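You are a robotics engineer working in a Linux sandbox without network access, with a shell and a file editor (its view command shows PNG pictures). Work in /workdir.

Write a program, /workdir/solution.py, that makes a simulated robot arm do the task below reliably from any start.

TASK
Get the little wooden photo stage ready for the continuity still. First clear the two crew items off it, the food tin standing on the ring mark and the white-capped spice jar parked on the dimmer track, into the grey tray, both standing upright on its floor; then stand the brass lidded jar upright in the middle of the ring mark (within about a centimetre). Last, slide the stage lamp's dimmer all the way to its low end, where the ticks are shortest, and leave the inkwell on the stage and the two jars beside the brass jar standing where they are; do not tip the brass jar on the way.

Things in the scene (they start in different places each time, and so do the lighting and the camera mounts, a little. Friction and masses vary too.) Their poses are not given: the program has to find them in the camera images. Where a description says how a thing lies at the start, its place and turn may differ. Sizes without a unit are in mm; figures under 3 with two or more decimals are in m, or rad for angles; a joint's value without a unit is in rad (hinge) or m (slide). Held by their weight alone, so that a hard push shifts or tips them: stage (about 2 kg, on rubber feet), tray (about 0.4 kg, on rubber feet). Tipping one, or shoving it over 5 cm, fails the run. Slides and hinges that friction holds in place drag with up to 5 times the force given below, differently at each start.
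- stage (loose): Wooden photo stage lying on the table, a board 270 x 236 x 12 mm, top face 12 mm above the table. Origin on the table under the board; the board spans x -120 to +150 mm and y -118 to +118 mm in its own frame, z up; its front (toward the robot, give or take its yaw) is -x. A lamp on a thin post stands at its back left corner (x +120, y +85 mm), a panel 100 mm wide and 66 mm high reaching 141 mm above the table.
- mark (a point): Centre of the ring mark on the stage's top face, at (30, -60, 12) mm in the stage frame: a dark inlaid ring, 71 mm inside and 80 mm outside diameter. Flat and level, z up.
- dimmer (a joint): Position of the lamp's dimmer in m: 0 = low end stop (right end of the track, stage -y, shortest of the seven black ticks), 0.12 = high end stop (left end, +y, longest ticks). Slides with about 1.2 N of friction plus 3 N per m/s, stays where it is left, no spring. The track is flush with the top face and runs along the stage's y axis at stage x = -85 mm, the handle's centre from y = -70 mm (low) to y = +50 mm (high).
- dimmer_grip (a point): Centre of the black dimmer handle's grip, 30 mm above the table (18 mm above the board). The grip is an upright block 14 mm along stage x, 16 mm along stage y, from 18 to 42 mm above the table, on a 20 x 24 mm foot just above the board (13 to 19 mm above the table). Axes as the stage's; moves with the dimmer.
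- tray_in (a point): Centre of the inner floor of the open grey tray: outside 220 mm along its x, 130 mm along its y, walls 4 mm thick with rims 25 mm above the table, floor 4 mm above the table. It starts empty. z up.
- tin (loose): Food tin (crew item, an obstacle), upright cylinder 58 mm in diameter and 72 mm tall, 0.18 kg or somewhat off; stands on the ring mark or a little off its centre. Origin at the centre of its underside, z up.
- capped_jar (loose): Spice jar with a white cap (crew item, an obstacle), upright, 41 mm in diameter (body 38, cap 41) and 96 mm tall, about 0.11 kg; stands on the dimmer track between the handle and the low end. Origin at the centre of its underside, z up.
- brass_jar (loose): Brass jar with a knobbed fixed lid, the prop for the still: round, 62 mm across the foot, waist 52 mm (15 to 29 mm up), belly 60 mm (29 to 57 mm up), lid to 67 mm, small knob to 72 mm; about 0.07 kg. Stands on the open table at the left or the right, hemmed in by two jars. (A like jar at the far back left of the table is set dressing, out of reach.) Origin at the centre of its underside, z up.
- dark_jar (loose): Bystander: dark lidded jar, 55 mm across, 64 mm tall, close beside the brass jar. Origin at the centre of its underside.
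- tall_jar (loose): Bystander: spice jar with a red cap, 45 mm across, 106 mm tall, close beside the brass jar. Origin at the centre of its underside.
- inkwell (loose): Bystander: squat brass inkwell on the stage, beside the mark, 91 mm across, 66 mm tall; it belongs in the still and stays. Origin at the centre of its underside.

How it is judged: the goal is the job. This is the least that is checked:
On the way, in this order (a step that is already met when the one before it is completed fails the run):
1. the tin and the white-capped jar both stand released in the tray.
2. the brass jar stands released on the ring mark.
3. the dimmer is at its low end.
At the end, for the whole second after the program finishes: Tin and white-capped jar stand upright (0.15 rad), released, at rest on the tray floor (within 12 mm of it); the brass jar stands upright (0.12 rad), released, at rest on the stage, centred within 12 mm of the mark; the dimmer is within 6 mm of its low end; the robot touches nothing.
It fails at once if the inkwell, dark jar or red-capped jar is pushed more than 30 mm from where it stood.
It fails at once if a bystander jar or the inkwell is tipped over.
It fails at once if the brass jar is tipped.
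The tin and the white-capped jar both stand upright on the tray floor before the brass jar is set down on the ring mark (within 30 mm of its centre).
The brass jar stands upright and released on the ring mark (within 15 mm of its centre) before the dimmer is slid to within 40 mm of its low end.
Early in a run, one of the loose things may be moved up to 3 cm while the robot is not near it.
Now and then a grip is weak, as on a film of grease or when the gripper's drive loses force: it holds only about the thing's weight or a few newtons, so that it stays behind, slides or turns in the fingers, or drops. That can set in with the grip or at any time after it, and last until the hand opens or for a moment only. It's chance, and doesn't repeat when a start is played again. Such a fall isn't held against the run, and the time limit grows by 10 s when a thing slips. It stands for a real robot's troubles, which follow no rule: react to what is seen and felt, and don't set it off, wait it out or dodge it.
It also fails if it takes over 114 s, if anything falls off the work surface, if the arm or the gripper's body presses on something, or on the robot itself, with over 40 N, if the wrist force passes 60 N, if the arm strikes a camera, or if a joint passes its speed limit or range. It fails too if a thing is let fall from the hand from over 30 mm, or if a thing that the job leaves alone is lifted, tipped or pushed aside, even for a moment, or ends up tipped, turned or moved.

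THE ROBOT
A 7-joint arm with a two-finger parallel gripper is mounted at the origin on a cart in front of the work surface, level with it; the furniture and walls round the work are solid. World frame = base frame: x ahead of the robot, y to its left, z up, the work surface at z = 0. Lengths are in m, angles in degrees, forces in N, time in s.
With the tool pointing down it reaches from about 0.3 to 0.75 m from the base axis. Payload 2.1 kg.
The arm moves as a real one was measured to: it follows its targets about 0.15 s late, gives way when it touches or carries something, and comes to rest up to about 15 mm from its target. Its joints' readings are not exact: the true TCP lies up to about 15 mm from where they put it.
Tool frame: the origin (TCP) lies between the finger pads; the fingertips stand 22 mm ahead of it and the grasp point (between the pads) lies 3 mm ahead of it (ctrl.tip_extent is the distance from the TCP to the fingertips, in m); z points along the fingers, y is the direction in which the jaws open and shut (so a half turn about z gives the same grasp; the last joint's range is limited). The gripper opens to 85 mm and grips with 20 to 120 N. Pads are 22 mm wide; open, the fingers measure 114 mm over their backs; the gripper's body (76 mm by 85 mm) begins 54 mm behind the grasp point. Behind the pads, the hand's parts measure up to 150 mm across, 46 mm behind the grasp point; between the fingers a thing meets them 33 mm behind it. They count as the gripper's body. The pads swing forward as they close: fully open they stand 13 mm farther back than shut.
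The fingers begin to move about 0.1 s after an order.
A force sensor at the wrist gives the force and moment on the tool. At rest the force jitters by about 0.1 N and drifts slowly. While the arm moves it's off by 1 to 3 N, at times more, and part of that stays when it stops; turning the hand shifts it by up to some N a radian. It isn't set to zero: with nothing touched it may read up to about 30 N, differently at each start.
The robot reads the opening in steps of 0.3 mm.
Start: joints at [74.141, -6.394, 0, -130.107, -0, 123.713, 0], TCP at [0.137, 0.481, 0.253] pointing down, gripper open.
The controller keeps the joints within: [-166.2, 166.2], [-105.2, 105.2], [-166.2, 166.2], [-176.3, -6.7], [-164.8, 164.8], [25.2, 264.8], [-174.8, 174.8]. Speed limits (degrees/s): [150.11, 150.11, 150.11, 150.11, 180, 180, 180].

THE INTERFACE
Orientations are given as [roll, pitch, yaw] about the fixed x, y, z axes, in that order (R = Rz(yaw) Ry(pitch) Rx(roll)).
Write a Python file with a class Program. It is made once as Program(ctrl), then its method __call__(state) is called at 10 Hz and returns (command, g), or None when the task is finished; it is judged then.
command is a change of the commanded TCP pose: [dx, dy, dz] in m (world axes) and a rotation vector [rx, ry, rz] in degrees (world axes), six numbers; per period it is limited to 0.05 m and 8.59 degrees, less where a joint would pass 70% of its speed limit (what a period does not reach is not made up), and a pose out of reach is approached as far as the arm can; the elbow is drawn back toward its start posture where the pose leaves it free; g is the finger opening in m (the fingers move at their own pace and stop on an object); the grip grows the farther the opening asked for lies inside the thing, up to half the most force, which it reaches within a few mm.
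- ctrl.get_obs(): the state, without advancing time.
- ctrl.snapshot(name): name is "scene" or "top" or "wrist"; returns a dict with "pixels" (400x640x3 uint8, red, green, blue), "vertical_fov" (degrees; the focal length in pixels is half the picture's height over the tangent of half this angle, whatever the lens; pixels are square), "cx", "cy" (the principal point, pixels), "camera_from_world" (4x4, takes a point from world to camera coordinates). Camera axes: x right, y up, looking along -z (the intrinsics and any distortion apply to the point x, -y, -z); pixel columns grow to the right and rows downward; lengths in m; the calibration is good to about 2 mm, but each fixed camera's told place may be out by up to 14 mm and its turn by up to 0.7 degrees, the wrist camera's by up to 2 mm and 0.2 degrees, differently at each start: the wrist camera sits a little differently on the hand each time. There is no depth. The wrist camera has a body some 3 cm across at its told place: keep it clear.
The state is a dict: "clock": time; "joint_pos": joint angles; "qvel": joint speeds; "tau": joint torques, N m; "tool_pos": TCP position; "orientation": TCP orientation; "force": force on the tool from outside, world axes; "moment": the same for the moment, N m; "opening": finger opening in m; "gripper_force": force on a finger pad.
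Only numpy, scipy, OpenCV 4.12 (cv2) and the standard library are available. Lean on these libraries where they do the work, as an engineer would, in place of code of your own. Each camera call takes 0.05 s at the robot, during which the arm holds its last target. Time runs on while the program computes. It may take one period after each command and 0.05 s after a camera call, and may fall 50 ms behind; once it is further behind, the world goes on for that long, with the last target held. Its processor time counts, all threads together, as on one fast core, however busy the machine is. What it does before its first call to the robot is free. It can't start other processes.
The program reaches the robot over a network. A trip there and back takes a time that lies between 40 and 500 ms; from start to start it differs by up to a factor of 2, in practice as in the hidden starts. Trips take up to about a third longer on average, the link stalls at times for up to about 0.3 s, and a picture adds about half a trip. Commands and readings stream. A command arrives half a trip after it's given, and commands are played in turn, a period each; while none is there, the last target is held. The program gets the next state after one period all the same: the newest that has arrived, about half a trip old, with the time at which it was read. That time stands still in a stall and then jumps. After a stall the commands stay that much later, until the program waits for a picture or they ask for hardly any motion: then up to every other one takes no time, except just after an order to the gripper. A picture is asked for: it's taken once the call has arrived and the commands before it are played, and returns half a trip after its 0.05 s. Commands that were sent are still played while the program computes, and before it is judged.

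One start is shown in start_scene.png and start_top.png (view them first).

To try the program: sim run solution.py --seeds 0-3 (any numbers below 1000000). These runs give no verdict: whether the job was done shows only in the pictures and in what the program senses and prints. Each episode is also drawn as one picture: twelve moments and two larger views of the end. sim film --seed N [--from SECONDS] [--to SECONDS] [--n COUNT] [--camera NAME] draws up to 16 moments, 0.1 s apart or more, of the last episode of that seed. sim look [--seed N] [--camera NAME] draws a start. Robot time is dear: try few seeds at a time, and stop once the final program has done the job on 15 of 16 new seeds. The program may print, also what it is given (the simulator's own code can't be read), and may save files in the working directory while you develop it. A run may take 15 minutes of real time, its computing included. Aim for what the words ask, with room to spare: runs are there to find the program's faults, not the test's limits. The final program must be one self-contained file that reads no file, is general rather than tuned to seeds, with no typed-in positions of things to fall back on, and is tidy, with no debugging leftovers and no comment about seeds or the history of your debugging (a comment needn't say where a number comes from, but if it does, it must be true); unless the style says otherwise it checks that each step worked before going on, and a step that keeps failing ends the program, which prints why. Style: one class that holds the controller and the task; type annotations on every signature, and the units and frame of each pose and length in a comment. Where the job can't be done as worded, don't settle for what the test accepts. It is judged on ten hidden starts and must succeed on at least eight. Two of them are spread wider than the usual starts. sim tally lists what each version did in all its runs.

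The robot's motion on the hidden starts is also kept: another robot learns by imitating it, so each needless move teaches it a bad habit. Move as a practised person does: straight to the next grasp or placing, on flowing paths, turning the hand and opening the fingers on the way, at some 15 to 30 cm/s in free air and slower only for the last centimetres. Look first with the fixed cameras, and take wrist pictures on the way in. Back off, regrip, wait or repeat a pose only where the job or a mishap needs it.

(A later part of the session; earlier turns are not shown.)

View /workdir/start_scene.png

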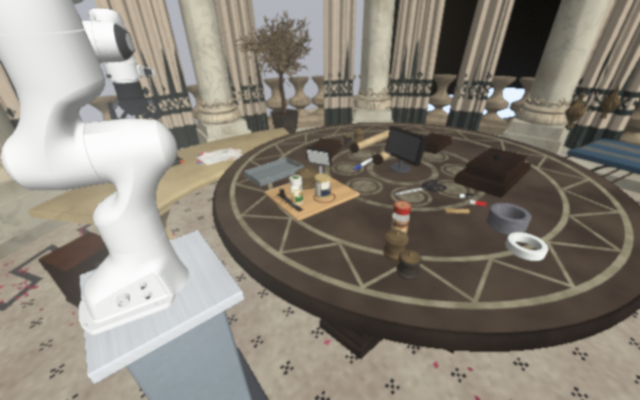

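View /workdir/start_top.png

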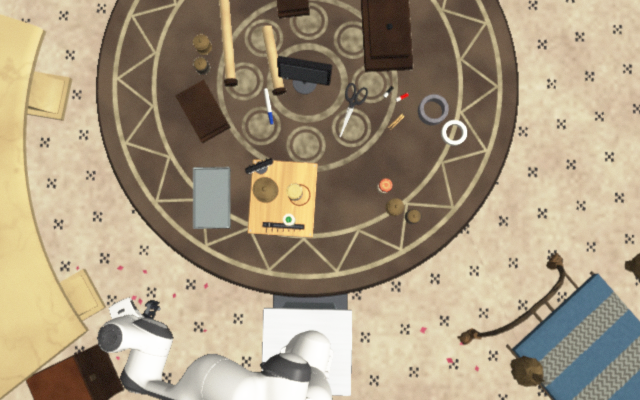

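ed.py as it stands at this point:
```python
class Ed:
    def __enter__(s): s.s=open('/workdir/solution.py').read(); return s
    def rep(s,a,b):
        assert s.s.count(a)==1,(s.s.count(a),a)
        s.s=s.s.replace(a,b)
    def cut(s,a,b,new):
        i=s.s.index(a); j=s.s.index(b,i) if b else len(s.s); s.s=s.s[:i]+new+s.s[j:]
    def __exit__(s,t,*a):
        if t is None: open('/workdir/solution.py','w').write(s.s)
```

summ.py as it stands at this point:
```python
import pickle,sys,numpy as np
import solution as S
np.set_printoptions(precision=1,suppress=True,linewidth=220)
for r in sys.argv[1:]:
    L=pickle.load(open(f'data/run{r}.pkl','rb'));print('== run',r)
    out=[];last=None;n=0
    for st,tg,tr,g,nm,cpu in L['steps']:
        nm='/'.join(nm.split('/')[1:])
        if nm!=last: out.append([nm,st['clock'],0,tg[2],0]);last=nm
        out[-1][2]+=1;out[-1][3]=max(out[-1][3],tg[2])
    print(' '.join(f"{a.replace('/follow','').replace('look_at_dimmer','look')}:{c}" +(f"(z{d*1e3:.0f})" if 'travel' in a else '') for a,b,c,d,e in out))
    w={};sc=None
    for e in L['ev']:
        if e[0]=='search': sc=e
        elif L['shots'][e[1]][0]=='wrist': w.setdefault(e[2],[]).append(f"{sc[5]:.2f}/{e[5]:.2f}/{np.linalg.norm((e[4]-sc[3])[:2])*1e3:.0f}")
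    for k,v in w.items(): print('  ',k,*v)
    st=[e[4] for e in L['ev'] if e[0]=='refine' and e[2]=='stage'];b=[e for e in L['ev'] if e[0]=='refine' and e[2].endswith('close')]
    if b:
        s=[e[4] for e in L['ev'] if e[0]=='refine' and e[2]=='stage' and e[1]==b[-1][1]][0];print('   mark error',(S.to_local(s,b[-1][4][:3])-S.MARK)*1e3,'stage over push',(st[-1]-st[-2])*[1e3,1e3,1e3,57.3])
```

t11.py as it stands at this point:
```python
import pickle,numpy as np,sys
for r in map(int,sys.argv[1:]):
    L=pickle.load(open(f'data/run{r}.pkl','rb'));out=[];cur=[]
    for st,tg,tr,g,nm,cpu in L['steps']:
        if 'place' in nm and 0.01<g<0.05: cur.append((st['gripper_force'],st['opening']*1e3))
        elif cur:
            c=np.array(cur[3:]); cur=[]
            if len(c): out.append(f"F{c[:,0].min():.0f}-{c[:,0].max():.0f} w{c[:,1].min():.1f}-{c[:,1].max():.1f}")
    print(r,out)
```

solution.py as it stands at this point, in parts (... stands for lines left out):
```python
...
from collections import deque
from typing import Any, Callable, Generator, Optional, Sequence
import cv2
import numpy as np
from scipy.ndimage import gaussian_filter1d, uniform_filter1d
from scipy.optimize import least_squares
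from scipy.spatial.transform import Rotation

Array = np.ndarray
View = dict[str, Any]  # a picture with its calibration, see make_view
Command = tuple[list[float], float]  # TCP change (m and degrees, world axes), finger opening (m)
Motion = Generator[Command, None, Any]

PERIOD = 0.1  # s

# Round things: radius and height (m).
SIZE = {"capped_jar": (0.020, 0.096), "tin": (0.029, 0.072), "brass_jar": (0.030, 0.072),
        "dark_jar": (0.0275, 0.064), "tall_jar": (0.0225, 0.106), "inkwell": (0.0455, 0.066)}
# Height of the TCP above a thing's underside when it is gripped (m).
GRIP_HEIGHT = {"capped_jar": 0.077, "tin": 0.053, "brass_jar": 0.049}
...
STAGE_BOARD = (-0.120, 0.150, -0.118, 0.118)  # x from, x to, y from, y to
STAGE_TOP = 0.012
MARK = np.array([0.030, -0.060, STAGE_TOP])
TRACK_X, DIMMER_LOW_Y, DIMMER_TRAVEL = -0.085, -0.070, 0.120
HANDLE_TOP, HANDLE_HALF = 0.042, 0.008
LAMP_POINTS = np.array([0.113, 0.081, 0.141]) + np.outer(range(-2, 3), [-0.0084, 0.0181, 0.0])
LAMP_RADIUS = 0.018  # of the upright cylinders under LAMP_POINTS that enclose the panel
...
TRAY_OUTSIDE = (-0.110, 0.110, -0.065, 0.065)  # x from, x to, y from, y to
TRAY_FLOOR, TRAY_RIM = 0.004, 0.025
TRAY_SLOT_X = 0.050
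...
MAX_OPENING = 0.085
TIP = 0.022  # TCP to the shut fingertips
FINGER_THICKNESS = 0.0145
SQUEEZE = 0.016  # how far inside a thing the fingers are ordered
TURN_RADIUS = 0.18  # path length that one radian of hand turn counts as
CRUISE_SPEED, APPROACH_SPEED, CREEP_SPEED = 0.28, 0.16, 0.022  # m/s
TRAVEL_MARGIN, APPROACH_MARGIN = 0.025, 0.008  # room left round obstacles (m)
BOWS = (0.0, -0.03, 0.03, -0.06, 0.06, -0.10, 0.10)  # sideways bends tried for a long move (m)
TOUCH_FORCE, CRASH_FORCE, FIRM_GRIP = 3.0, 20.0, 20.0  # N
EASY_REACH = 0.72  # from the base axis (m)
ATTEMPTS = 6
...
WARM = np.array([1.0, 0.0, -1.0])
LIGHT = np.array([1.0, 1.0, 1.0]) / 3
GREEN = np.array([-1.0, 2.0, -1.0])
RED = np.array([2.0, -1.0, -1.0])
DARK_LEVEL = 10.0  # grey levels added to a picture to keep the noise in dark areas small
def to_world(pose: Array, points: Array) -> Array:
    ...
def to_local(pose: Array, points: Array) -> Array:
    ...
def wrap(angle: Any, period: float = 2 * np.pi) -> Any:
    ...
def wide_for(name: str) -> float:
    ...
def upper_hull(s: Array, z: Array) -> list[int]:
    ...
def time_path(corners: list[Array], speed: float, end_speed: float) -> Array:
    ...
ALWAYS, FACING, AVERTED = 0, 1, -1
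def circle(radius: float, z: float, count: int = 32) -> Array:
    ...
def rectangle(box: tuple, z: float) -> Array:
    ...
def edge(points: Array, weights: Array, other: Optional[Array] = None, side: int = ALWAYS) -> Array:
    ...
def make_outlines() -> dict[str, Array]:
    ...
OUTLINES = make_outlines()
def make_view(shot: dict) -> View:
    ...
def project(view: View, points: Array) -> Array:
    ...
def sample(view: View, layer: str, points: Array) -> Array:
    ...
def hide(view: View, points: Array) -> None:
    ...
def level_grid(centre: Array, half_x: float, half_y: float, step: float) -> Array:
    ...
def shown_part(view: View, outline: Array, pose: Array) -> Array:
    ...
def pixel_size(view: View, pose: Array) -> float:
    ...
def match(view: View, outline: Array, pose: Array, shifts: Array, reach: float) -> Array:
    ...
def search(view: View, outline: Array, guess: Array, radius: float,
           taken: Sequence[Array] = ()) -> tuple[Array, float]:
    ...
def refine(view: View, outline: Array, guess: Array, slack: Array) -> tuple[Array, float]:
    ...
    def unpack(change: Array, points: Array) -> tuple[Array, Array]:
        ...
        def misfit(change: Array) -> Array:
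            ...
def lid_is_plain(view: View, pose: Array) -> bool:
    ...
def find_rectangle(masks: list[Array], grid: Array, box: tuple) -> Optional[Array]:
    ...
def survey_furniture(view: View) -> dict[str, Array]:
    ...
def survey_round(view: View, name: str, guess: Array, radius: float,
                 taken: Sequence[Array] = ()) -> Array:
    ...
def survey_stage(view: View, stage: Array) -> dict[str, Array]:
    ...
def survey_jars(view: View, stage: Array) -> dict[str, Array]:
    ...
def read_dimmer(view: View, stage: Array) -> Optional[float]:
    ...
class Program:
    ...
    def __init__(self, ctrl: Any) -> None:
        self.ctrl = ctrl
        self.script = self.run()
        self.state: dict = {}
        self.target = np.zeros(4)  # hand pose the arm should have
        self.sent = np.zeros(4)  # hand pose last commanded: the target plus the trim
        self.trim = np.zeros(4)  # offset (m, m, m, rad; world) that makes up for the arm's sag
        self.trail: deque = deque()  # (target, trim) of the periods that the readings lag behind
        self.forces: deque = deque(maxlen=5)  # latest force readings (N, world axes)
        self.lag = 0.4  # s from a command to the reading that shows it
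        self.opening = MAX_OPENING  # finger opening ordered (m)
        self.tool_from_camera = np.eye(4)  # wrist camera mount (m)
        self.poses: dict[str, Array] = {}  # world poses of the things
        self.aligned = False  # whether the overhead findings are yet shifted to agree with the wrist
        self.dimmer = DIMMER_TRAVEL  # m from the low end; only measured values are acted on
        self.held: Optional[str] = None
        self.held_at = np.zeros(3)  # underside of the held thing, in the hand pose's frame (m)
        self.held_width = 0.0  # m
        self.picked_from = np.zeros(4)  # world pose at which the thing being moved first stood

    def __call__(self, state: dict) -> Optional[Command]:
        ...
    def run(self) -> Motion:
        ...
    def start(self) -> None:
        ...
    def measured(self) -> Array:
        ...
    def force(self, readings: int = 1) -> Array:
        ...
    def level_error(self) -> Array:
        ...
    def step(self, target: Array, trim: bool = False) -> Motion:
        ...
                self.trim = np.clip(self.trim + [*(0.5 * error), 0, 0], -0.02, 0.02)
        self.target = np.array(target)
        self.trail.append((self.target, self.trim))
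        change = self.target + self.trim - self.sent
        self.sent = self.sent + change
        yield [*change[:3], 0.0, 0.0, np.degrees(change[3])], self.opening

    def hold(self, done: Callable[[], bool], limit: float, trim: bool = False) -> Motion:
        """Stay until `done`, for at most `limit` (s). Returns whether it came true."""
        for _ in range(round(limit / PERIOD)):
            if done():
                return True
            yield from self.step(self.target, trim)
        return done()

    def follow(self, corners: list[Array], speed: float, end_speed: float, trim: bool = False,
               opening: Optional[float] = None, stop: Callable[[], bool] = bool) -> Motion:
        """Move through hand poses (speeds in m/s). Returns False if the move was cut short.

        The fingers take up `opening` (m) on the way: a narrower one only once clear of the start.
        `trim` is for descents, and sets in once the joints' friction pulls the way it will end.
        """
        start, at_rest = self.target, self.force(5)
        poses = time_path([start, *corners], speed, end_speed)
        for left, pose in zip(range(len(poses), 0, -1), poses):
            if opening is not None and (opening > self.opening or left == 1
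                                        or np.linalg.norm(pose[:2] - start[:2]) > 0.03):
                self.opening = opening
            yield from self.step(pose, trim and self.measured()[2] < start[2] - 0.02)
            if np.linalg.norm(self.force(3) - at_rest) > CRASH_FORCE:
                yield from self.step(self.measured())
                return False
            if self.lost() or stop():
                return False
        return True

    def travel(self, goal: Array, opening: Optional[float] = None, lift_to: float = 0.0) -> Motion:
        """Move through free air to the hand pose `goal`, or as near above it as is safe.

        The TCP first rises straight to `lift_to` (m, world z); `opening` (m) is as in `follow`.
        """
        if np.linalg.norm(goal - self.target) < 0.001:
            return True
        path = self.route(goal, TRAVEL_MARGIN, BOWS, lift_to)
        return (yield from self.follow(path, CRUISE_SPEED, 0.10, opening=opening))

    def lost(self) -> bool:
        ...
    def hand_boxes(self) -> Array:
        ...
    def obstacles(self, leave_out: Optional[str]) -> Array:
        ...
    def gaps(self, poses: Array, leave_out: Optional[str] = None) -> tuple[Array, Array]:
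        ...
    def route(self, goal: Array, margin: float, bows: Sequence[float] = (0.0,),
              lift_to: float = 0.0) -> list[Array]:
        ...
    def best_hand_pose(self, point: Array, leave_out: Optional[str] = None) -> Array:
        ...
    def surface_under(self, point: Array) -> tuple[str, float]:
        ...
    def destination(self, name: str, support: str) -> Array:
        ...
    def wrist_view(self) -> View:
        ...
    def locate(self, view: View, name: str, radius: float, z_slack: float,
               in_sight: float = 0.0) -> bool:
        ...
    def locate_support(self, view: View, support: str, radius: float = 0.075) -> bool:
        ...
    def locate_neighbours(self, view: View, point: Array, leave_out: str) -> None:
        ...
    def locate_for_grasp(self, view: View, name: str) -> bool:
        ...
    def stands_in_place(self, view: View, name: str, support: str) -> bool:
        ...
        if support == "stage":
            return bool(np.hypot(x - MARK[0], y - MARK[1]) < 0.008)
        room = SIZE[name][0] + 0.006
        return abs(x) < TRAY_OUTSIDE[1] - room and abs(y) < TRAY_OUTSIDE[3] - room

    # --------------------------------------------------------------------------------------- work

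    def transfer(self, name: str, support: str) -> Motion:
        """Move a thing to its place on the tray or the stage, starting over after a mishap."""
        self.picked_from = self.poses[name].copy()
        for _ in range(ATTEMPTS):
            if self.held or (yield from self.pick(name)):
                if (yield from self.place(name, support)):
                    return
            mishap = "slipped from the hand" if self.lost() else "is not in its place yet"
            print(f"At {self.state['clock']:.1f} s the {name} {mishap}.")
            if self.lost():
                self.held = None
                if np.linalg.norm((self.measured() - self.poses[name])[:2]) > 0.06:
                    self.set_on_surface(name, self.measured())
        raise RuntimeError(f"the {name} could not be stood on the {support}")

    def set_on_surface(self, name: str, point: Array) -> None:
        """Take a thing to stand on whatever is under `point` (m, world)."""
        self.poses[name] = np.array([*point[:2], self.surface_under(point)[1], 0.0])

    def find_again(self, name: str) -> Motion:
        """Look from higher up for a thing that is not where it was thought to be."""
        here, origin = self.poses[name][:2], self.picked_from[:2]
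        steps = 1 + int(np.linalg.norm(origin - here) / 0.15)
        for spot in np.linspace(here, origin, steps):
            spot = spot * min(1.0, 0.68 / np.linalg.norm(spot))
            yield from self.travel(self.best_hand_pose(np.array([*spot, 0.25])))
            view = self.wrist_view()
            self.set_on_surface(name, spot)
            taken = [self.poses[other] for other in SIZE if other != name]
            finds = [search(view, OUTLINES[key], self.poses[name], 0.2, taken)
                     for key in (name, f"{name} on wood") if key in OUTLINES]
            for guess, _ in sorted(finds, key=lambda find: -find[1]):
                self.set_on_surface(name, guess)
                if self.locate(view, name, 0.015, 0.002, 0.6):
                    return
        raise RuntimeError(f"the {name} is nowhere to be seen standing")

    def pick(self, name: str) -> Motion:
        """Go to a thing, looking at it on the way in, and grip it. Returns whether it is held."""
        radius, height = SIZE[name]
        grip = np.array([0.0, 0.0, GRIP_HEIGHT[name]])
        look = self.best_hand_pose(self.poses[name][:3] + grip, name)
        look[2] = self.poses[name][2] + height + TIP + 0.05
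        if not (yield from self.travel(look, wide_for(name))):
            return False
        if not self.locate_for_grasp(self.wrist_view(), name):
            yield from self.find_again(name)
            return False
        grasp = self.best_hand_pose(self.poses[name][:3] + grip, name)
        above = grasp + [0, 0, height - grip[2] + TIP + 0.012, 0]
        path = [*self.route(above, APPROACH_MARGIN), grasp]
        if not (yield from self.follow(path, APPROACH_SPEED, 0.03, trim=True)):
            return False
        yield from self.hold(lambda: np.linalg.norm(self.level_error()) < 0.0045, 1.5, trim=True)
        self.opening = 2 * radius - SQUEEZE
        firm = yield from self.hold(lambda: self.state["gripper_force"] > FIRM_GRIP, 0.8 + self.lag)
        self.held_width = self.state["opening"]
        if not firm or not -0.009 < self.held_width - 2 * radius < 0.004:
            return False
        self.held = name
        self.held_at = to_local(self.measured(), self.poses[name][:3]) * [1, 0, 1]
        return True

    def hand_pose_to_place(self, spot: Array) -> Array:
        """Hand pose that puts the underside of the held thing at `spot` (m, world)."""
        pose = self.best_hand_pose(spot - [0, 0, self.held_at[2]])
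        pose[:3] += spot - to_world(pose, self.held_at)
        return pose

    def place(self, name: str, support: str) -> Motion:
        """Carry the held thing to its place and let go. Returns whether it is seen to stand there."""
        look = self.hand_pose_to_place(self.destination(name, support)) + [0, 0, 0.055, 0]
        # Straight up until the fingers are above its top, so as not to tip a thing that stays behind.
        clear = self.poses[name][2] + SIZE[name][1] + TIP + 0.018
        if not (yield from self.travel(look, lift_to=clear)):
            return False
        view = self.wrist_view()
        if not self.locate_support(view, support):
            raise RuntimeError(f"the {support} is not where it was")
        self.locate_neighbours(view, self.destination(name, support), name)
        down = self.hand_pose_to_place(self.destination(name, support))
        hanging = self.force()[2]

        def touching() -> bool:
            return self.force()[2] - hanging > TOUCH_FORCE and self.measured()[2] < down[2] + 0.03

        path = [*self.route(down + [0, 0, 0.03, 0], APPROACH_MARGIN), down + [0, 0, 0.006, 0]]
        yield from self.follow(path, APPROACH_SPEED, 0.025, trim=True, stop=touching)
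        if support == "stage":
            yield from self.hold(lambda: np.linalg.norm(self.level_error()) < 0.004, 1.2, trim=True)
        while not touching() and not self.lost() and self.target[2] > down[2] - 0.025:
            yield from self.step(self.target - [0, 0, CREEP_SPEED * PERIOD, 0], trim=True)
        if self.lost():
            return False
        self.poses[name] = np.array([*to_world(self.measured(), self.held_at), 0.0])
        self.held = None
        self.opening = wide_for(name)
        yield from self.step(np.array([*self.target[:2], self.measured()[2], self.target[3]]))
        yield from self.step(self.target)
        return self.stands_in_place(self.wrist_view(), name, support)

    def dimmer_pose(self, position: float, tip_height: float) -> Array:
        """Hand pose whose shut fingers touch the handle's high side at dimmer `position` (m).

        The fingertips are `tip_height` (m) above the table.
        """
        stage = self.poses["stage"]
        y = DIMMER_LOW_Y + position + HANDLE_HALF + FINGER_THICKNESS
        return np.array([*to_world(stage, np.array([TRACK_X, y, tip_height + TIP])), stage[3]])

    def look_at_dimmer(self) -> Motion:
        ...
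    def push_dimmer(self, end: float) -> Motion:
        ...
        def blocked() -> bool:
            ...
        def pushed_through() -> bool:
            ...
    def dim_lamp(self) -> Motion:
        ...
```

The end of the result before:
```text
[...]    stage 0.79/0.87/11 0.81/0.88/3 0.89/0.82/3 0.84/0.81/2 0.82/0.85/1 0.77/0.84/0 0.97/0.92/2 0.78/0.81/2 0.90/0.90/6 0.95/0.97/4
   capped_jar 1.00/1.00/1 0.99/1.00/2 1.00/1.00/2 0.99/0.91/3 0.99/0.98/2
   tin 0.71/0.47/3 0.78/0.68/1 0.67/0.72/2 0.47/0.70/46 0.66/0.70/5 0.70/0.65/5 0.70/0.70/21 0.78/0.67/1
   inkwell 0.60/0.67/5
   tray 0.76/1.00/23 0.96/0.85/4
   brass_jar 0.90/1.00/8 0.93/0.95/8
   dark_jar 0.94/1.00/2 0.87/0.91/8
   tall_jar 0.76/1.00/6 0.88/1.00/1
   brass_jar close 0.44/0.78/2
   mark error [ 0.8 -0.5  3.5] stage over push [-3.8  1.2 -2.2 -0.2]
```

```bash
cd /workdir && python3 show.py 18; python3 show.py 18 6.3 8.5;python3 show.py 18 23.2 25; python3 show.py 18 29.5 32; sim tally | tail -3
```

View /workdir/m.png

```text
2 4.6 stage pos [651.3 -43.6   2.3] -10.3 moved [-10.4   4.5   2.3] score 0.79 agree 0.87
2 4.6 capped_jar pos [590.8 -52.6  15.1] 0.0 moved [0.6 1.  0.8] score 1.00 agree 1.00
2 4.6 tin pos [656.6 -95.8  14.3] 0.0 moved [ 2.3 -1.8  0. ] score 0.71 agree 0.47
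3 9.1 stage pos [648.7 -44.9   3.7] -10.3 moved [-2.6 -1.3  1.4] score 0.81 agree 0.88
4 10.2 capped_jar pos [590.2 -54.8  13.8] 0.0 moved [ 1.2  2.  -1.9] score 0.99 agree 1.00
5 12.0 stage pos [651.9 -45.4   0.9] -10.4 moved [ 3.2 -0.5 -2.9] score 0.89 agree 0.82
5 12.0 capped_jar pos [594.2 -52.9  12.8] 0.0 moved [0.7 2.4 1.9] score 1.00 agree 1.00
5 12.0 tin pos [657.1 -96.3  12.9] 0.0 moved [-0.1  1.3  0. ] score 0.78 agree 0.68
5 12.0 inkwell pos [701.7   8.   12.9] 0.0 moved [5.3 0.7 0. ] score 0.60 agree 0.67
6 16.2 tray pos [ 589.  -449.8    4.5] -19.9 moved [ 10.8 -20.    2.3] score 0.76 agree 1.00
7 18.9 capped_jar pos [ 526.2 -415.6   10.5] 0.0 moved [-0.6  3.   1.9] score 0.99 agree 0.91
8 21.6 stage pos [650.3 -46.5   0.7] -10.5 moved [-1.6 -1.1 -0.1] score 0.84 agree 0.81
8 21.6 tin pos [657.1 -98.5  11.7] 0.0 moved [ 1.7 -1.1 -1. ] score 0.67 agree 0.72
9 25.8 tin pos [ 646.6 -138.8    1.1] 0.0 moved [ 4.5 46.3  0.3] score 0.47 agree 0.70
10 27.1 tin pos [ 666.2 -117.4   10. ] 0.0 moved [ 0.  -5.4 -2.8] score 0.66 agree 0.70
11 28.6 stage pos [649.4 -46.4   1.2] -10.5 moved [-0.9  0.1  0.5] score 0.82 agree 0.85
11 28.6 tin pos [ 668.9 -113.6   10.1] 0.0 moved [ 3.6  3.7 -0.3] score 0.70 agree 0.65
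12 33.0 stage pos [649.2 -46.2   1.5] -10.5 moved [-0.1  0.2  0.2] score 0.77 agree 0.84
12 33.0 tin pos [ 681.1 -130.    10.1] 0.0 moved [ 12.3 -16.5  -0.3] score 0.70 agree 0.70
13 37.3 tray pos [ 591.2 -453.6    3.5] -20.3 moved [ 2.2 -3.8 -1. ] score 0.96 agree 0.85
13 37.3 capped_jar pos [ 526.3 -418.5    9.4] 0.0 moved [-2.3  0.4  0. ] score 0.99 agree 0.98
14 39.8 tin pos [ 624.  -458.7    6.1] 0.0 moved [ 1.1 -0.4 -1.4] score 0.78 agree 0.67
15 44.0 brass_jar pos [422.6 315.9  -3.2] 0.0 moved [ 6.5  5.3 -5.4] score 0.90 agree 1.00
15 44.0 dark_jar pos [391.5 247.5  -3.2] 0.0 moved [-2.2 -0.9  0. ] score 0.94 agree 1.00
15 44.0 tall_jar pos [487.1 369.2  -3.2] 0.0 moved [1.2 6.1 0. ] score 0.76 agree 1.00
16 49.1 brass_jar pos [428.9 311.4  -1.8] 0.0 moved [ 6.2 -4.4  1.3] score 0.93 agree 0.95
16 49.1 dark_jar pos [391.4 247.8  -1.8] 0.0 moved [-6.3  4.7  0. ] score 0.87 agree 0.91
16 49.1 tall_jar pos [486.6 368.3  -1.8] 0.0 moved [-0.5 -1.1  0. ] score 0.88 agree 1.00
17 54.0 stage pos [649.  -44.4   2.4] -10.3 moved [-0.3  1.8  1. ] score 0.97 agree 0.92
18 56.6 stage pos [649.8 -43.1   3.3] -10.2 moved [0.9 1.3 0.8] score 0.78 agree 0.81
18 56.6 brass_jar close pos [ 669.5 -108.1   18.8] 0.0 moved [ 0.1 -2.5  3.5] score 0.44 agree 0.78
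19 58.7 stage pos [655.5 -42.5   3.9] -10.0 moved [5.6 0.6 0.6] score 0.90 agree 0.90
20 62.5 stage pos [651.7 -41.3   1.7] -10.2 moved [-3.8  1.2 -2.2] score 0.95 agree 0.97
6.38 [590.8 -52.6  92.1] -10 [-0.7  1.6 -0.8] trim [3.5 1.1 0. ] F [ 1.1  0.6 -2.6] 24 42.4 0 transfer/pick/hold 
6.48 [590.8 -52.6  93.9] -10 [ 0.3  1.7 -2.1] trim [3.5 1.1 0. ] F [ 1.   0.3 -3.7] 24 39.0 60 transfer/place/travel/follow 
6.58 [590.8 -52.6 100.6] -10 [ 0.3  1.9 -9.1] trim [3.5 1.1 0. ] F [ 0.5  0.2 -1.3] 24 39.0 60 transfer/place/travel/follow 
6.64 [590.8 -52.6 115.4] -10 [  0.4   1.9 -23.8] trim [3.5 1.1 0. ] F [ 0.7  0.3 -1. ] 24 39.0 60 transfer/place/travel/follow 
6.77 [589.9 -56.9 133. ] -10 [  1.6   6.2 -41.4] trim [3.5 1.1 0. ] F [ 0.8  0.4 -0.7] 24 39.0 60 transfer/place/travel/follow 
6.88 [587.  -70.3 145.5] -10 [  4.7  19.6 -53.9] trim [3.5 1.1 0. ] F [ 0.5  0.3 -0.9] 24 39.0 60 transfer/place/travel/follow 
6.97 [582.1 -92.8 149.5] -10 [  9.6  42.5 -58.1] trim [3.5 1.1 0. ] F [ 1.   0.3 -3.3] 24 42.0 0 transfer/place/travel/follow 
7.02 [ 576.2 -120.2  148.5] -10 [ 15.9  69.9 -56.9] trim [3.5 1.1 0. ] F [ 0.9  0.2 -3.5] 24 42.0 0 transfer/place/travel/follow 
7.17 [ 570.2 -147.5  147.5] -10 [ 27.8  96.5 -47.1] trim [3.5 1.1 0. ] F [ 0.3  1.1 -3.9] 24 42.0 0 transfer/place/travel/follow 
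7.28 [ 564.3 -174.9  146.5] -10 [ 38.  121.7 -31. ] trim [3.5 1.1 0. ] F [ 0.5  0.5 -4. ] 24 42.0 0 transfer/place/travel/follow 
7.35 [ 558.4 -202.2  145.4] -10 [ 44.1 144.1 -16.3] trim [3.5 1.1 0. ] F [ 1.9  1.8 -2.8] 24 42.0 0 transfer/place/travel/follow 
7.46 [ 552.4 -229.5  144.4] -10 [ 46.2 154.1   1.4] trim [3.5 1.1 0. ] F [ 1.   2.6 -1.6] 24 42.0 0 transfer/place/travel/follow 
7.53 [ 546.5 -256.9  143.4] -10 [ 48.5 164.5   7.7] trim [3.5 1.1 0. ] F [ 2.6  2.2 -2.1] 24 42.0 0 transfer/place/travel/follow 
7.67 [ 546.9 -255.4  143.9] -10 [ 34.8 116.3   5.3] trim [3.5 1.1 0. ] F [ 0.8  0.9 -2.6] 74 28.8 0 transfer/pick/travel/follow 
7.77 [ 548.6 -250.   145.7] -9 [24.3 84.   1.4] trim [3.5 1.1 0. ] F [ 1.8  1.  -3.8] 74 24.1 0 transfer/pick/travel/follow 
7.85 [ 552.1 -238.1  149.6] -7 [13.6 50.1 -3.5] trim [3.5 1.1 0. ] F [ 3.2  0.4 -3.1] 74 24.1 0 transfer/pick/travel/follow 
7.97 [ 557.5 -220.2  155.5] -4 [ -2.6   0.6 -10.2] trim [3.5 1.1 0. ] F [ 2.5 -1.2 -2.3] 74 24.1 0 transfer/pick/travel/follow 
7.99 [ 563.9 -198.7  162.6] 0 [-10.4 -25.3 -17.3] trim [3.5 1.1 0. ] F [ 2.3 -0.1 -3.3] 74 24.1 0 transfer/pick/travel/follow 
8.17 [ 570.4 -177.   169.7] 4 [-26.5 -85.6 -24.9] trim [3.5 1.1 0. ] F [ 0.5 -2.9 -2.7] 74 35.9 0 transfer/pick/travel/follow 
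8.28 [ 575.9 -158.4  175.9] 8 [ -29.2 -101.9  -31.6] trim [3.5 1.1 0. ] F [ 0.  -2.  -3.3] 74 52.2 0 transfer/pick/travel/follow 
8.37 [ 579.6 -146.1  180. ] 10 [ -25.3 -100.5  -35.2] trim [3.5 1.1 0. ] F [ 2.  -0.2 -4.7] 74 65.4 0 transfer/pick/travel/follow 
8.45 [ 581.3 -140.4  181.8] 11 [-19.  -91.2 -35.6] trim [3.5 1.1 0. ] F [ 1.1 -0.4 -2.9] 74 73.9 0 transfer/pick/travel/follow 
23.27 [657.1 -98.5  66.6] 37 [ 3.3 -2.1 -1.7] trim [ 5.6 -2.7  0. ] F [ 0.9  1.4 -4. ] 42 56.3 64 transfer/place/travel/follow 
23.38 [657.1 -98.5  73.3] 37 [ 3.4 -2.7 -8.3] trim [ 5.6 -2.7  0. ] F [0.2 1.3 0.4] 42 56.3 65 transfer/place/travel/follow 
23.46 [657.1 -98.5  88. ] 37 [  3.5  -2.8 -23.2] trim [ 5.6 -2.7  0. ] F [ 2.   0.5 -4.3] 42 56.3 67 transfer/place/travel/follow 
23.56 [ 655.6 -102.4  105.7] 36 [  4.6   1.  -41.6] trim [ 5.6 -2.7  0. ] F [ 0.9  0.6 -3.6] 42 57.0 7 transfer/place/travel/follow 
23.66 [ 651.1 -114.7  118.5] 35 [  9.   13.4 -54.5] trim [ 5.6 -2.7  0. ] F [ 1.   0.6 -2.8] 42 58.3 0 transfer/place/travel/follow 
23.77 [ 643.7 -135.3  123. ] 33 [ 16.5  34.2 -59. ] trim [ 5.6 -2.7  0. ] F [ 0.8  0.7 -3.3] 42 59.3 0 transfer/place/travel/follow 
23.85 [ 635.2 -160.5  122.5] 30 [ 26.   59.4 -57. ] trim [ 5.6 -2.7  0. ] F [ 0.1  0.6 -4.3] 42 59.3 0 transfer/place/travel/follow 
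23.96 [ 627.4 -186.   121.9] 27 [ 38.1  84.3 -47.6] trim [ 5.6 -2.7  0. ] F [ 0.8  1.  -4.1] 42 59.3 0 transfer/place/travel/follow 
24.06 [ 620.6 -211.7  121.4] 24 [ 48.7 106.9 -30.7] trim [ 5.6 -2.7  0. ] F [ 1.4  1.5 -2.9] 42 59.3 0 transfer/place/travel/follow 
24.16 [ 615.2 -237.7  120.9] 22 [ 52.8 123.1 -11.6] trim [ 5.6 -2.7  0. ] F [ 1.7  1.7 -2. ] 42 59.3 0 transfer/place/travel/follow 
24.26 [ 611.2 -263.9  120.4] 19 [ 51.5 129.9   2.1] trim [ 5.6 -2.7  0. ] F [ 1.2  2.5 -1.8] 42 59.3 0 transfer/place/travel/follow 
24.37 [ 608.7 -290.3  119.9] 16 [ 42.8 127.    4.7] trim [ 5.6 -2.7  0. ] F [ 2.4  0.8 -2.9] 42 57.0 0 transfer/place/travel/follow 
24.44 [ 609.3 -288.6  120.3] 16 [ 32.9 103.5   1.2] trim [ 5.6 -2.7  0. ] F [ 2.   0.7 -4.3] 85 46.1 0 transfer/pick/travel/follow 
24.54 [ 611.3 -282.3  121.8] 16 [19.7 70.1 -2.8] trim [ 5.6 -2.7  0. ] F [ 1.   1.7 -4.9] 85 42.0 0 transfer/pick/travel/follow 
24.62 [ 615.6 -268.6  125. ] 16 [ 8.8 37.8 -6. ] trim [ 5.6 -2.7  0. ] F [ 1.3 -0.3 -1.3] 85 42.0 0 transfer/pick/travel/follow 
24.74 [ 622.2 -248.   129.9] 16 [ -8.1 -12.3  -9.9] trim [ 5.6 -2.7  0. ] F [ 2.   1.4 -3. ] 85 42.0 0 transfer/pick/travel/follow 
24.86 [ 629.6 -224.6  135.4] 16 [-20.7 -64.  -13.1] trim [ 5.6 -2.7  0. ] F [ 0.5 -1.3 -2.6] 85 43.4 0 transfer/pick/travel/follow 
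24.95 [ 636.1 -204.2  140.2] 16 [-27.4 -96.3 -18.3] trim [ 5.6 -2.7  0. ] F [ 0.5 -2.7 -2.4] 85 56.3 0 transfer/pick/travel/follow 
29.52 [ 668.9 -113.6   63.4] 35 [ 1.   0.4 42.4] trim [ 5.6 -2.7  0. ] F [ 1.1  0.2 -3.9] 85 85.1 0 transfer/pick/follow 
29.64 [ 668.9 -113.6   63.1] 35 [ 1.9  1.1 23.3] trim [ 4.7 -3.3  0. ] F [ 1.9  1.1 -3.7] 85 85.1 0 transfer/pick/follow 
29.69 [ 668.9 -113.6   63.1] 35 [ 2.1  1.  17.3] trim [ 4.7 -3.3  0. ] F [ 0.6  0.7 -2.3] 42 85.1 0 transfer/pick/hold 
29.85 [ 668.9 -113.6   63.1] 35 [2.4 0.4 4.6] trim [ 4.7 -3.3  0. ] F [ 0.3 -0.5 -3.2] 42 85.1 0 transfer/pick/hold 
29.94 [ 668.9 -113.6   63.1] 35 [2.6 0.3 1.3] trim [ 4.7 -3.3  0. ] F [ 0.8  0.5 -3.1] 42 85.1 0 transfer/pick/hold 
30.02 [ 668.9 -113.6   63.1] 35 [2.8 0.3 0.2] trim [ 4.7 -3.3  0. ] F [ 1.1  0.6 -3.3] 42 85.1 0 transfer/pick/hold 
30.15 [ 668.9 -113.6   63.1] 35 [ 2.9 -0.2  0.1] trim [ 4.7 -3.3  0. ] F [ 1.2  0.7 -2.8] 42 80.7 0 transfer/pick/hold 
30.25 [ 668.9 -113.6   63.1] 35 [ 2.8 -0.7  0.1] trim [ 4.7 -3.3  0. ] F [-0.8  2.8  0.4] 42 67.1 2 transfer/pick/hold 
30.28 [ 668.9 -113.6   63.1] 35 [ 2.9 -0.6  0.1] trim [ 4.7 -3.3  0. ] F [ 0.4  1.5 -1.4] 42 62.4 1 transfer/pick/hold 
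30.45 [ 668.9 -113.6   65. ] 35 [ 3.4 -0.9 -1.1] trim [ 4.7 -3.3  0. ] F [0.2 1.4 2.3] 42 56.6 65 transfer/place/travel/follow 
30.55 [ 668.9 -113.6   71.7] 35 [ 3.5 -1.1 -7.8] trim [ 4.7 -3.3  0. ] F [ 0.6  0.6 -4.2] 42 56.3 71 transfer/place/travel/follow 
30.65 [ 668.9 -113.6   86.4] 35 [  2.9  -1.2 -23.8] trim [ 4.7 -3.3  0. ] F [ 0.6  0.7 -2.3] 42 57.0 9 transfer/place/travel/follow 
30.73 [ 667.3 -117.5  104.2] 35 [  4.5   2.7 -41.5] trim [ 4.7 -3.3  0. ] F [ 0.8  0.8 -2.7] 42 57.0 8 transfer/place/travel/follow 
30.83 [ 662.2 -129.5  117. ] 34 [  9.6  14.8 -54.3] trim [ 4.7 -3.3  0. ] F [ 0.9  0.7 -2.4] 42 57.0 8 transfer/place/travel/follow 
30.95 [ 653.9 -149.9  121.6] 31 [ 18.   35.1 -58.9] trim [ 4.7 -3.3  0. ] F [ 1.   0.7 -3.4] 42 57.0 8 transfer/place/travel/follow 
31.04 [ 644.3 -174.7  121.2] 29 [ 28.4  59.8 -56.7] trim [ 4.7 -3.3  0. ] F [ 0.7  1.4 -5. ] 42 57.0 8 transfer/place/travel/follow 
31.12 [ 635.5 -199.8  120.9] 26 [ 40.3  84.3 -49.4] trim [ 4.7 -3.3  0. ] F [ 0.9  1.8 -6.4] 42 57.0 8 transfer/place/travel/follow 
31.23 [ 627.9 -225.2  120.5] 23 [ 52.3 106.6 -33. ] trim [ 4.7 -3.3  0. ] F [ 1.4  2.  -3.6] 42 57.0 5 transfer/place/travel/follow 
31.35 [ 621.7 -251.   120.1] 20 [ 56.8 120.   -9.3] trim [ 4.7 -3.3  0. ] F [ 1.6  1.6 -1.9] 42 52.2 0 transfer/place/travel/follow 
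31.43 [ 622.2 -249.4  120.5] 20 [ 51.5 103.7   0.4] trim [ 4.7 -3.3  0. ] F [ 1.7  3.4 -1.7] 85 42.4 0 transfer/pick/travel/follow 
31.50 [ 624.2 -243.7  121.9] 21 [43.5 82.9  1.5] trim [ 4.7 -3.3  0. ] F [ 2.7  1.4 -2.5] 85 42.0 0 transfer/pick/travel/follow 
31.65 [ 628.5 -231.3  125. ] 23 [20.2 29.8 -6.5] trim [ 4.7 -3.3  0. ] F [ 2.4  1.1 -3.2] 85 42.0 0 transfer/pick/travel/follow 
31.75 [ 634.9 -212.4  129.7] 26 [  2.7 -16.  -13. ] trim [ 4.7 -3.3  0. ] F [ 1.1 -0.8 -3. ] 85 42.0 0 transfer/pick/travel/follow 
31.82 [ 642.7 -189.8  135.3] 29 [-11.3 -55.4 -18.4] trim [ 4.7 -3.3  0. ] F [ 0.1 -1.  -2.9] 85 42.0 0 transfer/pick/travel/follow 
31.95 [ 650.8 -166.2  141.1] 33 [-27.  -98.  -24.2] trim [ 4.7 -3.3  0. ] F [-0.5 -2.3 -3.2] 85 56.3 0 transfer/pick/travel/follow 
version 9, dev.py: 1 runs, on seeds 204; peak wrist force 4 N, highest fall 21 mm, largest shift of a thing to be left alone 0 mm
version 10, dev.py: 1 runs, on seeds 204; peak wrist force 12 N, highest fall 0 mm, largest shift of a thing to be left alone 0 mm
The program as it stands hasn't run.
```

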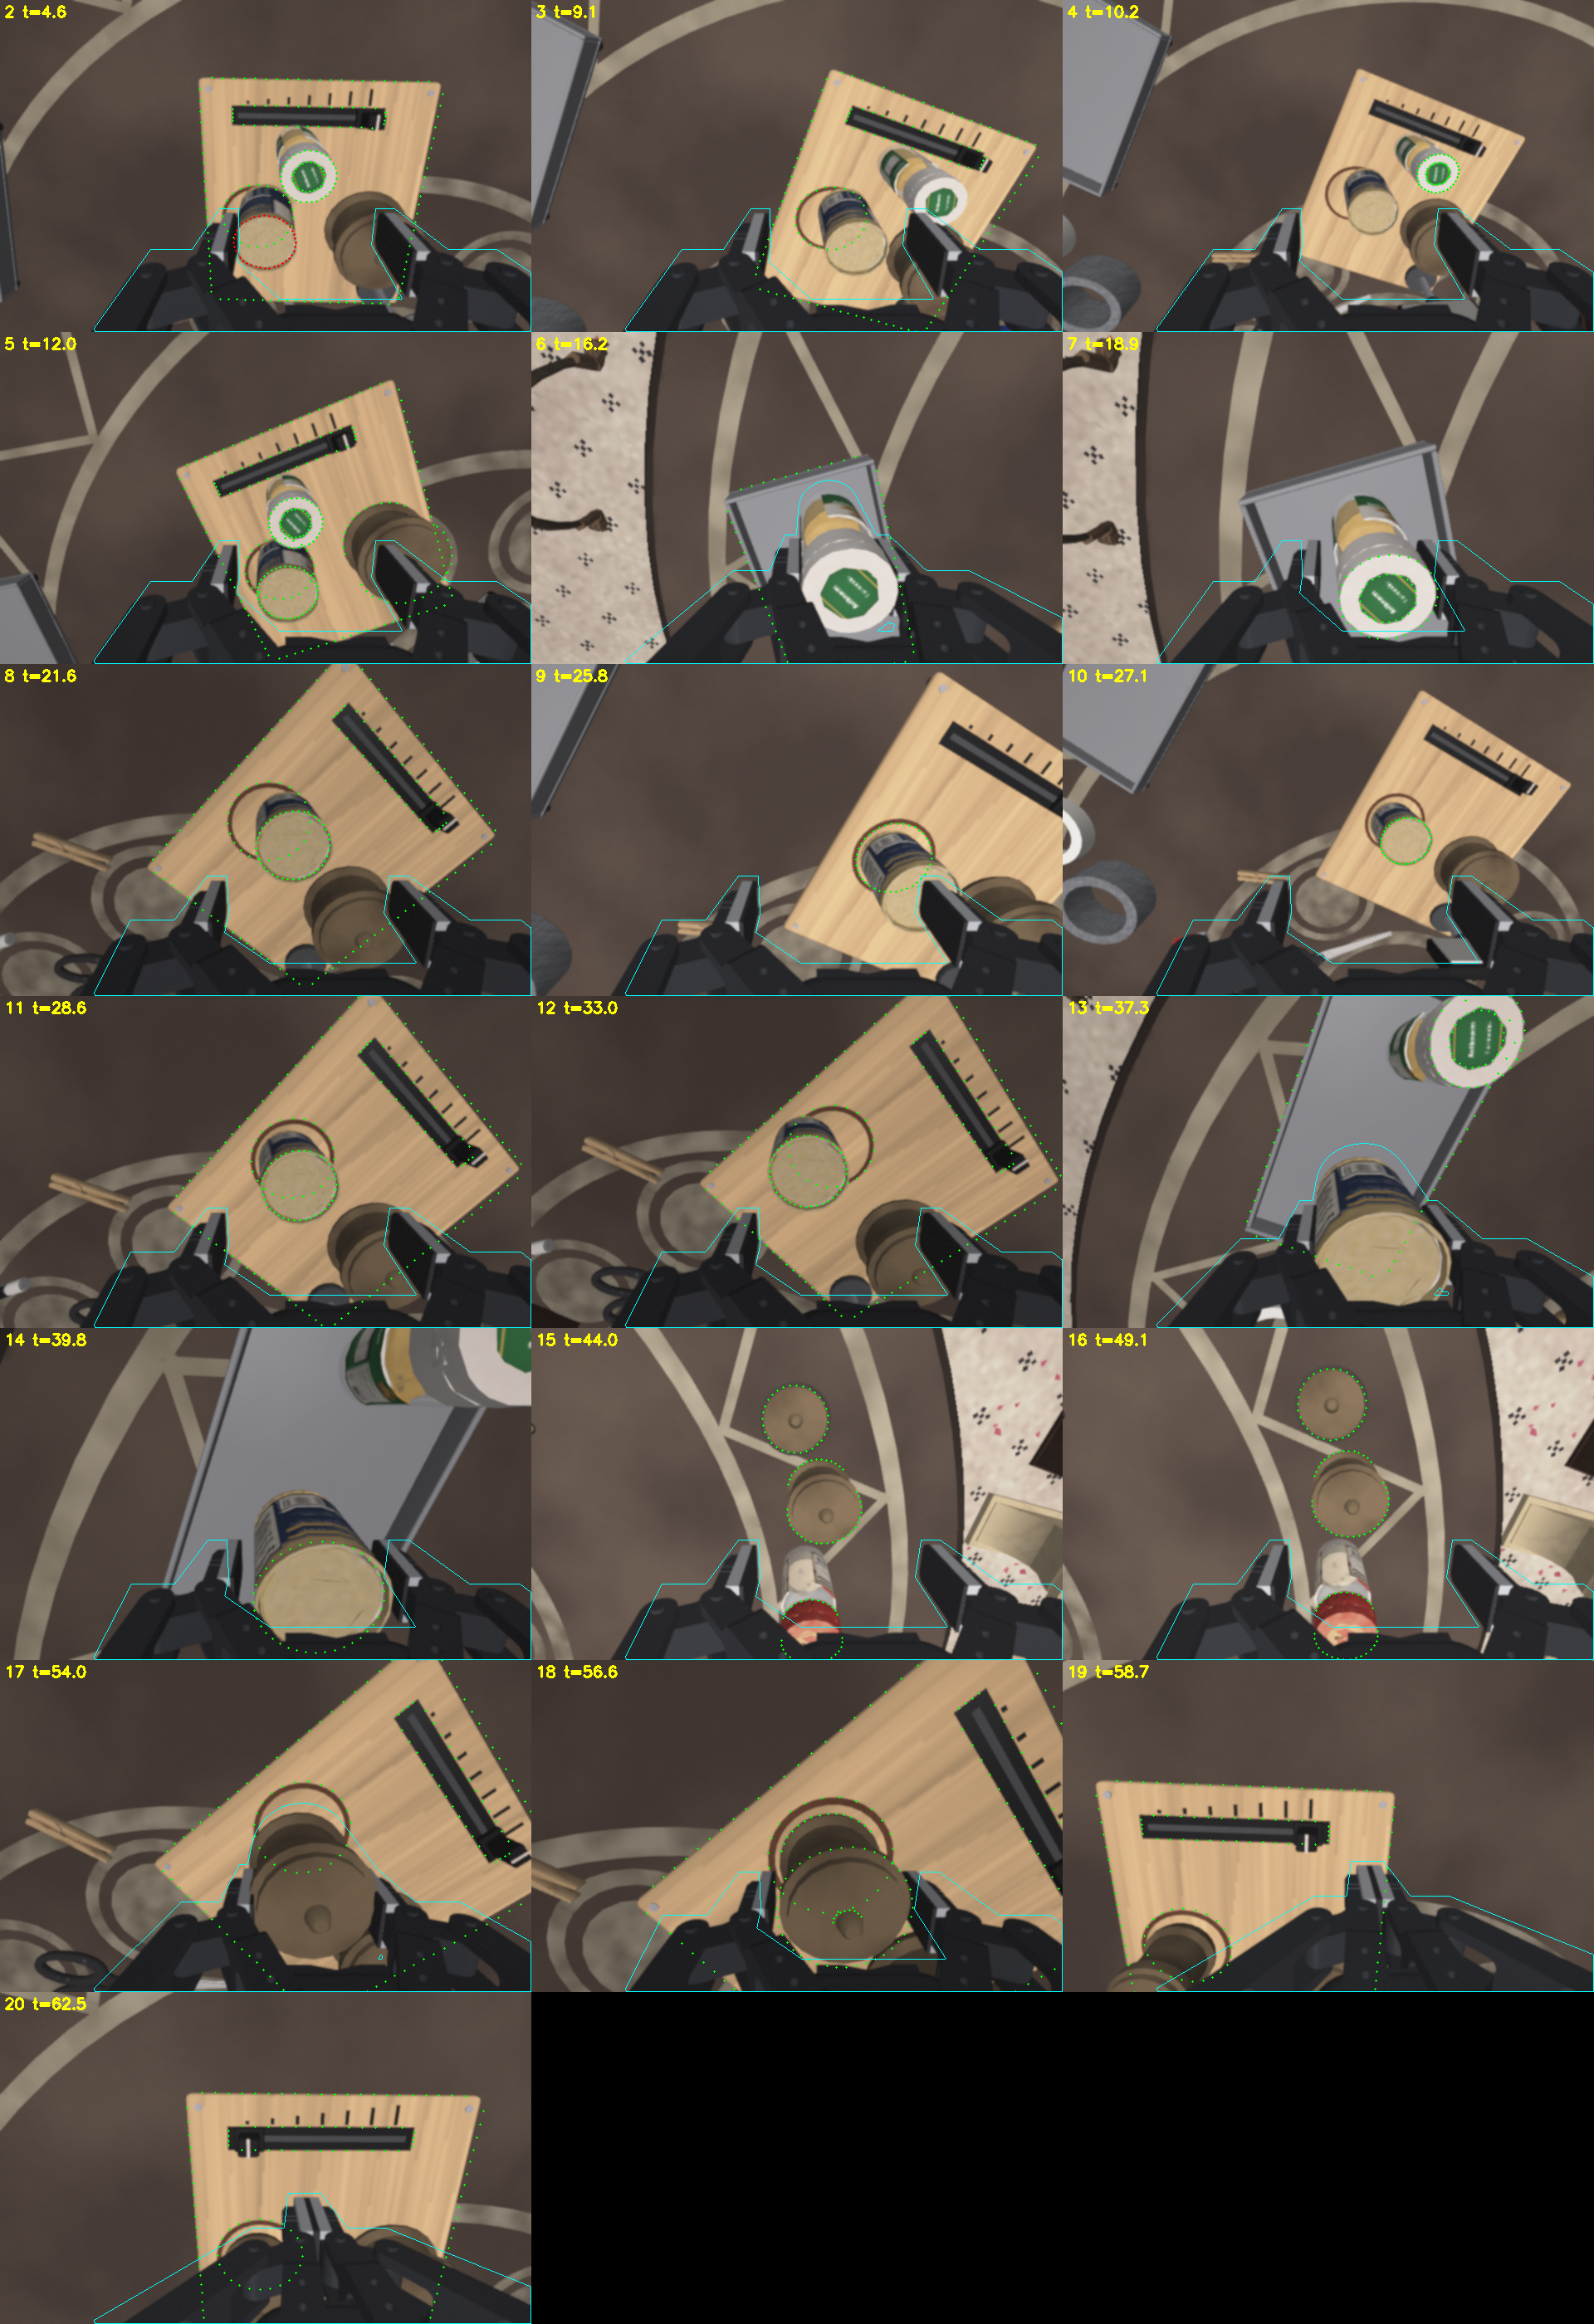

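```bash
cd /workdir && python3 - <<'E'
from ed import Ed
with Ed() as e:
    e.rep('''               opening: Optional[float] = None, stop: Callable[[], bool] = bool) -> Motion:
        """Move through hand poses (speeds in m/s). Returns False if the move was cut short.

        The fingers take up `opening` (m) on the way: a narrower one only once clear of the start.
        `trim` is for descents, and sets in once the joints' friction pulls the way it will end.
''','''               opening: Optional[float] = None, stop: Optional[Check] = None) -> Motion:
        """Move through hand poses (speeds in m/s). Returns whether the move was completed.

        It is cut short by a collision, by losing what is held, or by `stop`.
        The fingers take up `opening` (m) on the way: a narrower one only once clear of the start.
        `trim` is for descents, and sets in once the joints' friction pulls the way it will end.
''')
    e.rep("if self.lost() or stop():","if self.lost() or (stop is not None and stop()):")
    e.rep("done: Callable[[], bool], limit","done: Check, limit")
    e.rep("Motion = Generator[Command, None, Any]\n","Motion = Generator[Command, None, Any]\nCheck = Callable[[], bool]\n")
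    e.rep('''opening: Optional[float] = None, lift_to: float = 0.0) -> Motion:
''','''opening: Optional[float] = None, lift_to: float = 0.0,
               stop: Optional[Check] = None) -> Motion:
''')
    e.rep("(m, world z); `opening` (m) is as in `follow`.","(m, world z). The rest is as in `follow`.")
    e.rep("CRUISE_SPEED, 0.10, opening=opening))","CRUISE_SPEED, 0.10, opening=opening, stop=stop))")
    e.rep('''        self.picked_from =''' + ''' np.zeros(4)''','''        self.gripped_at = np.zeros(4)  # hand pose at which the held thing was gripped
        self.picked_from = np.zeros(4)''')
    e.cut("    def transfer(","    def set_on_surface(",'''    def transfer(self, name: str, support: str) -> Motion:
        """Move a thing to its place on the tray or the stage, starting over after a mishap."""
        self.picked_from = self.poses[name].copy()
        for _ in range(ATTEMPTS):
            mishap = None if self.held else (yield from self.pick(name))
            mishap = mishap or (yield from self.place(name, support))
            if mishap is None:
                return
            if self.lost():
                self.held, mishap = None, "it slipped from the hand"
                if np.linalg.norm((self.measured() - self.gripped_at)[:2]) > 0.06:
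                    self.set_on_surface(name, self.measured())
            print(f"Trouble with the {name} at {self.state['clock']:.1f} s: {mishap}.")
        raise RuntimeError(f"the {name} is not on the {support} after {ATTEMPTS} tries: {mishap}")

''')
    e.cut("    def pick(","    def hand_pose_to_place(",'''    def pick(self, name: str) -> Motion:
        """Go to a thing, looking at it on the way in, and grip it. Returns a mishap or None."""
        radius, height = SIZE[name]
        grip = np.array([0.0, 0.0, GRIP_HEIGHT[name]])
        look = self.best_hand_pose(self.poses[name][:3] + grip, name)
        look[2] = self.poses[name][2] + height + TIP + 0.05
        if not (yield from self.travel(look, wide_for(name))):
            return "the hand met something on the way to it"
        if not self.locate_for_grasp(self.wrist_view(), name):
            yield from self.find_again(name)
            return "it was not where it was expected"
        grasp = self.best_hand_pose(self.poses[name][:3] + grip, name)
        above = grasp + [0, 0, height - grip[2] + TIP + 0.012, 0]
        path = [*self.route(above, APPROACH_MARGIN), grasp]
        if not (yield from self.follow(path, APPROACH_SPEED, 0.03, trim=True)):
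            return "the hand met something on the way down"
        yield from self.hold(lambda: np.linalg.norm(self.level_error()) < 0.0045, 1.5, trim=True)
        self.opening = 2 * radius - SQUEEZE
        firm = yield from self.hold(lambda: self.state["gripper_force"] > FIRM_GRIP, 0.8 + self.lag)
        self.held_width = self.state["opening"]
        if not firm or not -0.009 < self.held_width - 2 * radius < 0.004:
            yield from self.let_go(name)
            return "the fingers got no good grip"
        self.held, self.gripped_at = name, self.target
        self.held_at = to_local(self.measured(), self.poses[name][:3]) * [1, 0, 1]
        return None

    def let_go(self, name: str) -> Motion:
        """Stop pressing down, and open the fingers round a thing that stands on its own."""
        self.held = None
        self.opening = wide_for(name)
        yield from self.step(np.array([*self.target[:2], self.measured()[2], self.target[3]]))
        yield from self.step(self.target)

    def weak_at_lift(self) -> bool:
        """Whether the grip has gone weak while the hand is still about above where it gripped."""
        return (self.state["gripper_force"] < FIRM_GRIP
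                and np.linalg.norm((self.target - self.gripped_at)[:2]) < 0.06)

    def put_back(self, name: str) -> Motion:
        """Stand the held thing where it came from, once the readings show that it is still held."""
        if (yield from self.hold(self.lost, self.lag + 0.2)):
            return
        above = np.array([*self.gripped_at[:2], self.target[2], self.gripped_at[3]])
        yield from self.follow([above, self.gripped_at], APPROACH_SPEED, 0.025)
        if not self.lost():
            yield from self.hold(lambda: self.measured()[2] < self.target[2] + 0.004, self.lag + 0.2)
            yield from self.let_go(name)

''')
    e.cut("    def place(","        view = self.wrist_view()\n        if not self.locate_support(view, support):",'''    def place(self, name: str, support: str) -> Motion:
        """Stand the held thing in its place and see that it is there. Returns a mishap or None."""
        look = self.hand_pose_to_place(self.destination(name, support)) + [0, 0, 0.055, 0]
        # Straight up until the fingers are above its top, so as not to tip a thing that stays behind.
        clear = self.poses[name][2] + SIZE[name][1] + TIP + 0.028
        if not (yield from self.travel(look, lift_to=clear, stop=self.weak_at_lift)):
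            if not self.weak_at_lift():
                return "it met something on the way"
            yield from self.put_back(name)
            return "the grip went weak"
''')
    e.cut('''        if self.lost():
            return False
        self.poses[name] = np.array([*to_world(self.measured()''',"    def dimmer_pose(",'''        if not self.lost():
            self.poses[name] = np.array([*to_world(self.measured(), self.held_at), 0.0])
            yield from self.let_go(name)
            if self.stands_in_place(self.wrist_view(), name, support):
                return None
        return "it is not seen standing in its place"

''')
E
cat > weaktail.py <<'E'

_D=Program
class Program(_D):
    START={'capped_jar':2,'tin':4,'brass_jar':1}
    def __init__(s,c): super().__init__(c); s._n={}; s._over=set()
    def __call__(s,st):
        r=super().__call__(st)
        if not s.held: s._over|=set(s._n)
        if r is not None and s.held and s.held not in s._over:
            k=s._n[s.held]=s._n.get(s.held,0)+1
            if k==1: s._w=s.held_width
            if k>=s.START[s.held]: return r[0],s._w+{'capped_jar':.0004,'tin':.0003,'brass_jar':.0032}[s.held]
        return r
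E
cat solution.py devtail.py weaktail.py > dev.py; sim run dev.py --seeds 205; python3 summ.py 19; python3 t11.py 19
```

```text
seed 205: ran (47.29 s, 0.12 s of it while the program computed)
  peaks (forces smoothed over 0.04 s; joint_speed as a share of its limit): {'wrist_N': 25.3, 'joint_speed': 0.42}
  printed:
    Trouble with the brass_jar at 27.6 s: the grip went weak.
    Trouble with the brass_jar at 28.2 s: the hand met something on the way to it.
    The dimmer is -0.5 mm from its low end.
    Done at 45.9 s.
    log 19 lag 0.44
seed 205 drawn, picture: /workdir/pics/film_21_205.png
1 run
== run 19
pick/travel:32(z251) pick:11 pick/hold:6 place/travel:19(z158) place:9 place:7 place/let_go:2 pick/travel:18(z157) pick:11 pick/hold:5 place/travel:20(z134) place:9 place:8 place/let_go:2 pick/travel:39(z154) pick:12 pick/hold:8 place/travel:4(z92) place/put_back/hold:6 place/put_back:9 place/put_back/hold:6 place/put_back/let_go:2 pick/travel:14(z142) pick:11 pick/hold:5 place/travel:28(z167) place:9 place:15 place/let_go:2 look/travel:16(z134) push_dimmer:19 push_dimmer:6 push_dimmer:21 push_dimmer:7 push_dimmer:9 :1
   stage 0.69/0.73/10 0.81/0.77/3 0.97/0.90/2 0.82/0.79/2 0.90/0.88/5 0.89/0.98/4 0.99/0.98/0
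   capped_jar 0.95/0.95/1 0.94/0.93/3
   tin 0.71/0.55/5 0.73/0.80/3 0.95/0.82/4
   tray 1.00/1.00/24 1.00/1.00/2
   inkwell 0.75/0.83/3
   brass_jar 0.82/0.97/10 0.86/1.00/13
   dark_jar 0.89/1.00/5 0.92/1.00/11
   tall_jar 1.00/0.89/7
   brass_jar close 0.48/0.83/3
   mark error [-1.2 -0.3 -1.4] stage over push [ 0.1  0.2 -0.1  0. ]
19 ['F34-60 w39.0-39.7', 'F31-64 w56.3-56.6', 'F0-63 w53.9-58.3', 'F63-64 w54.6-54.6']
```

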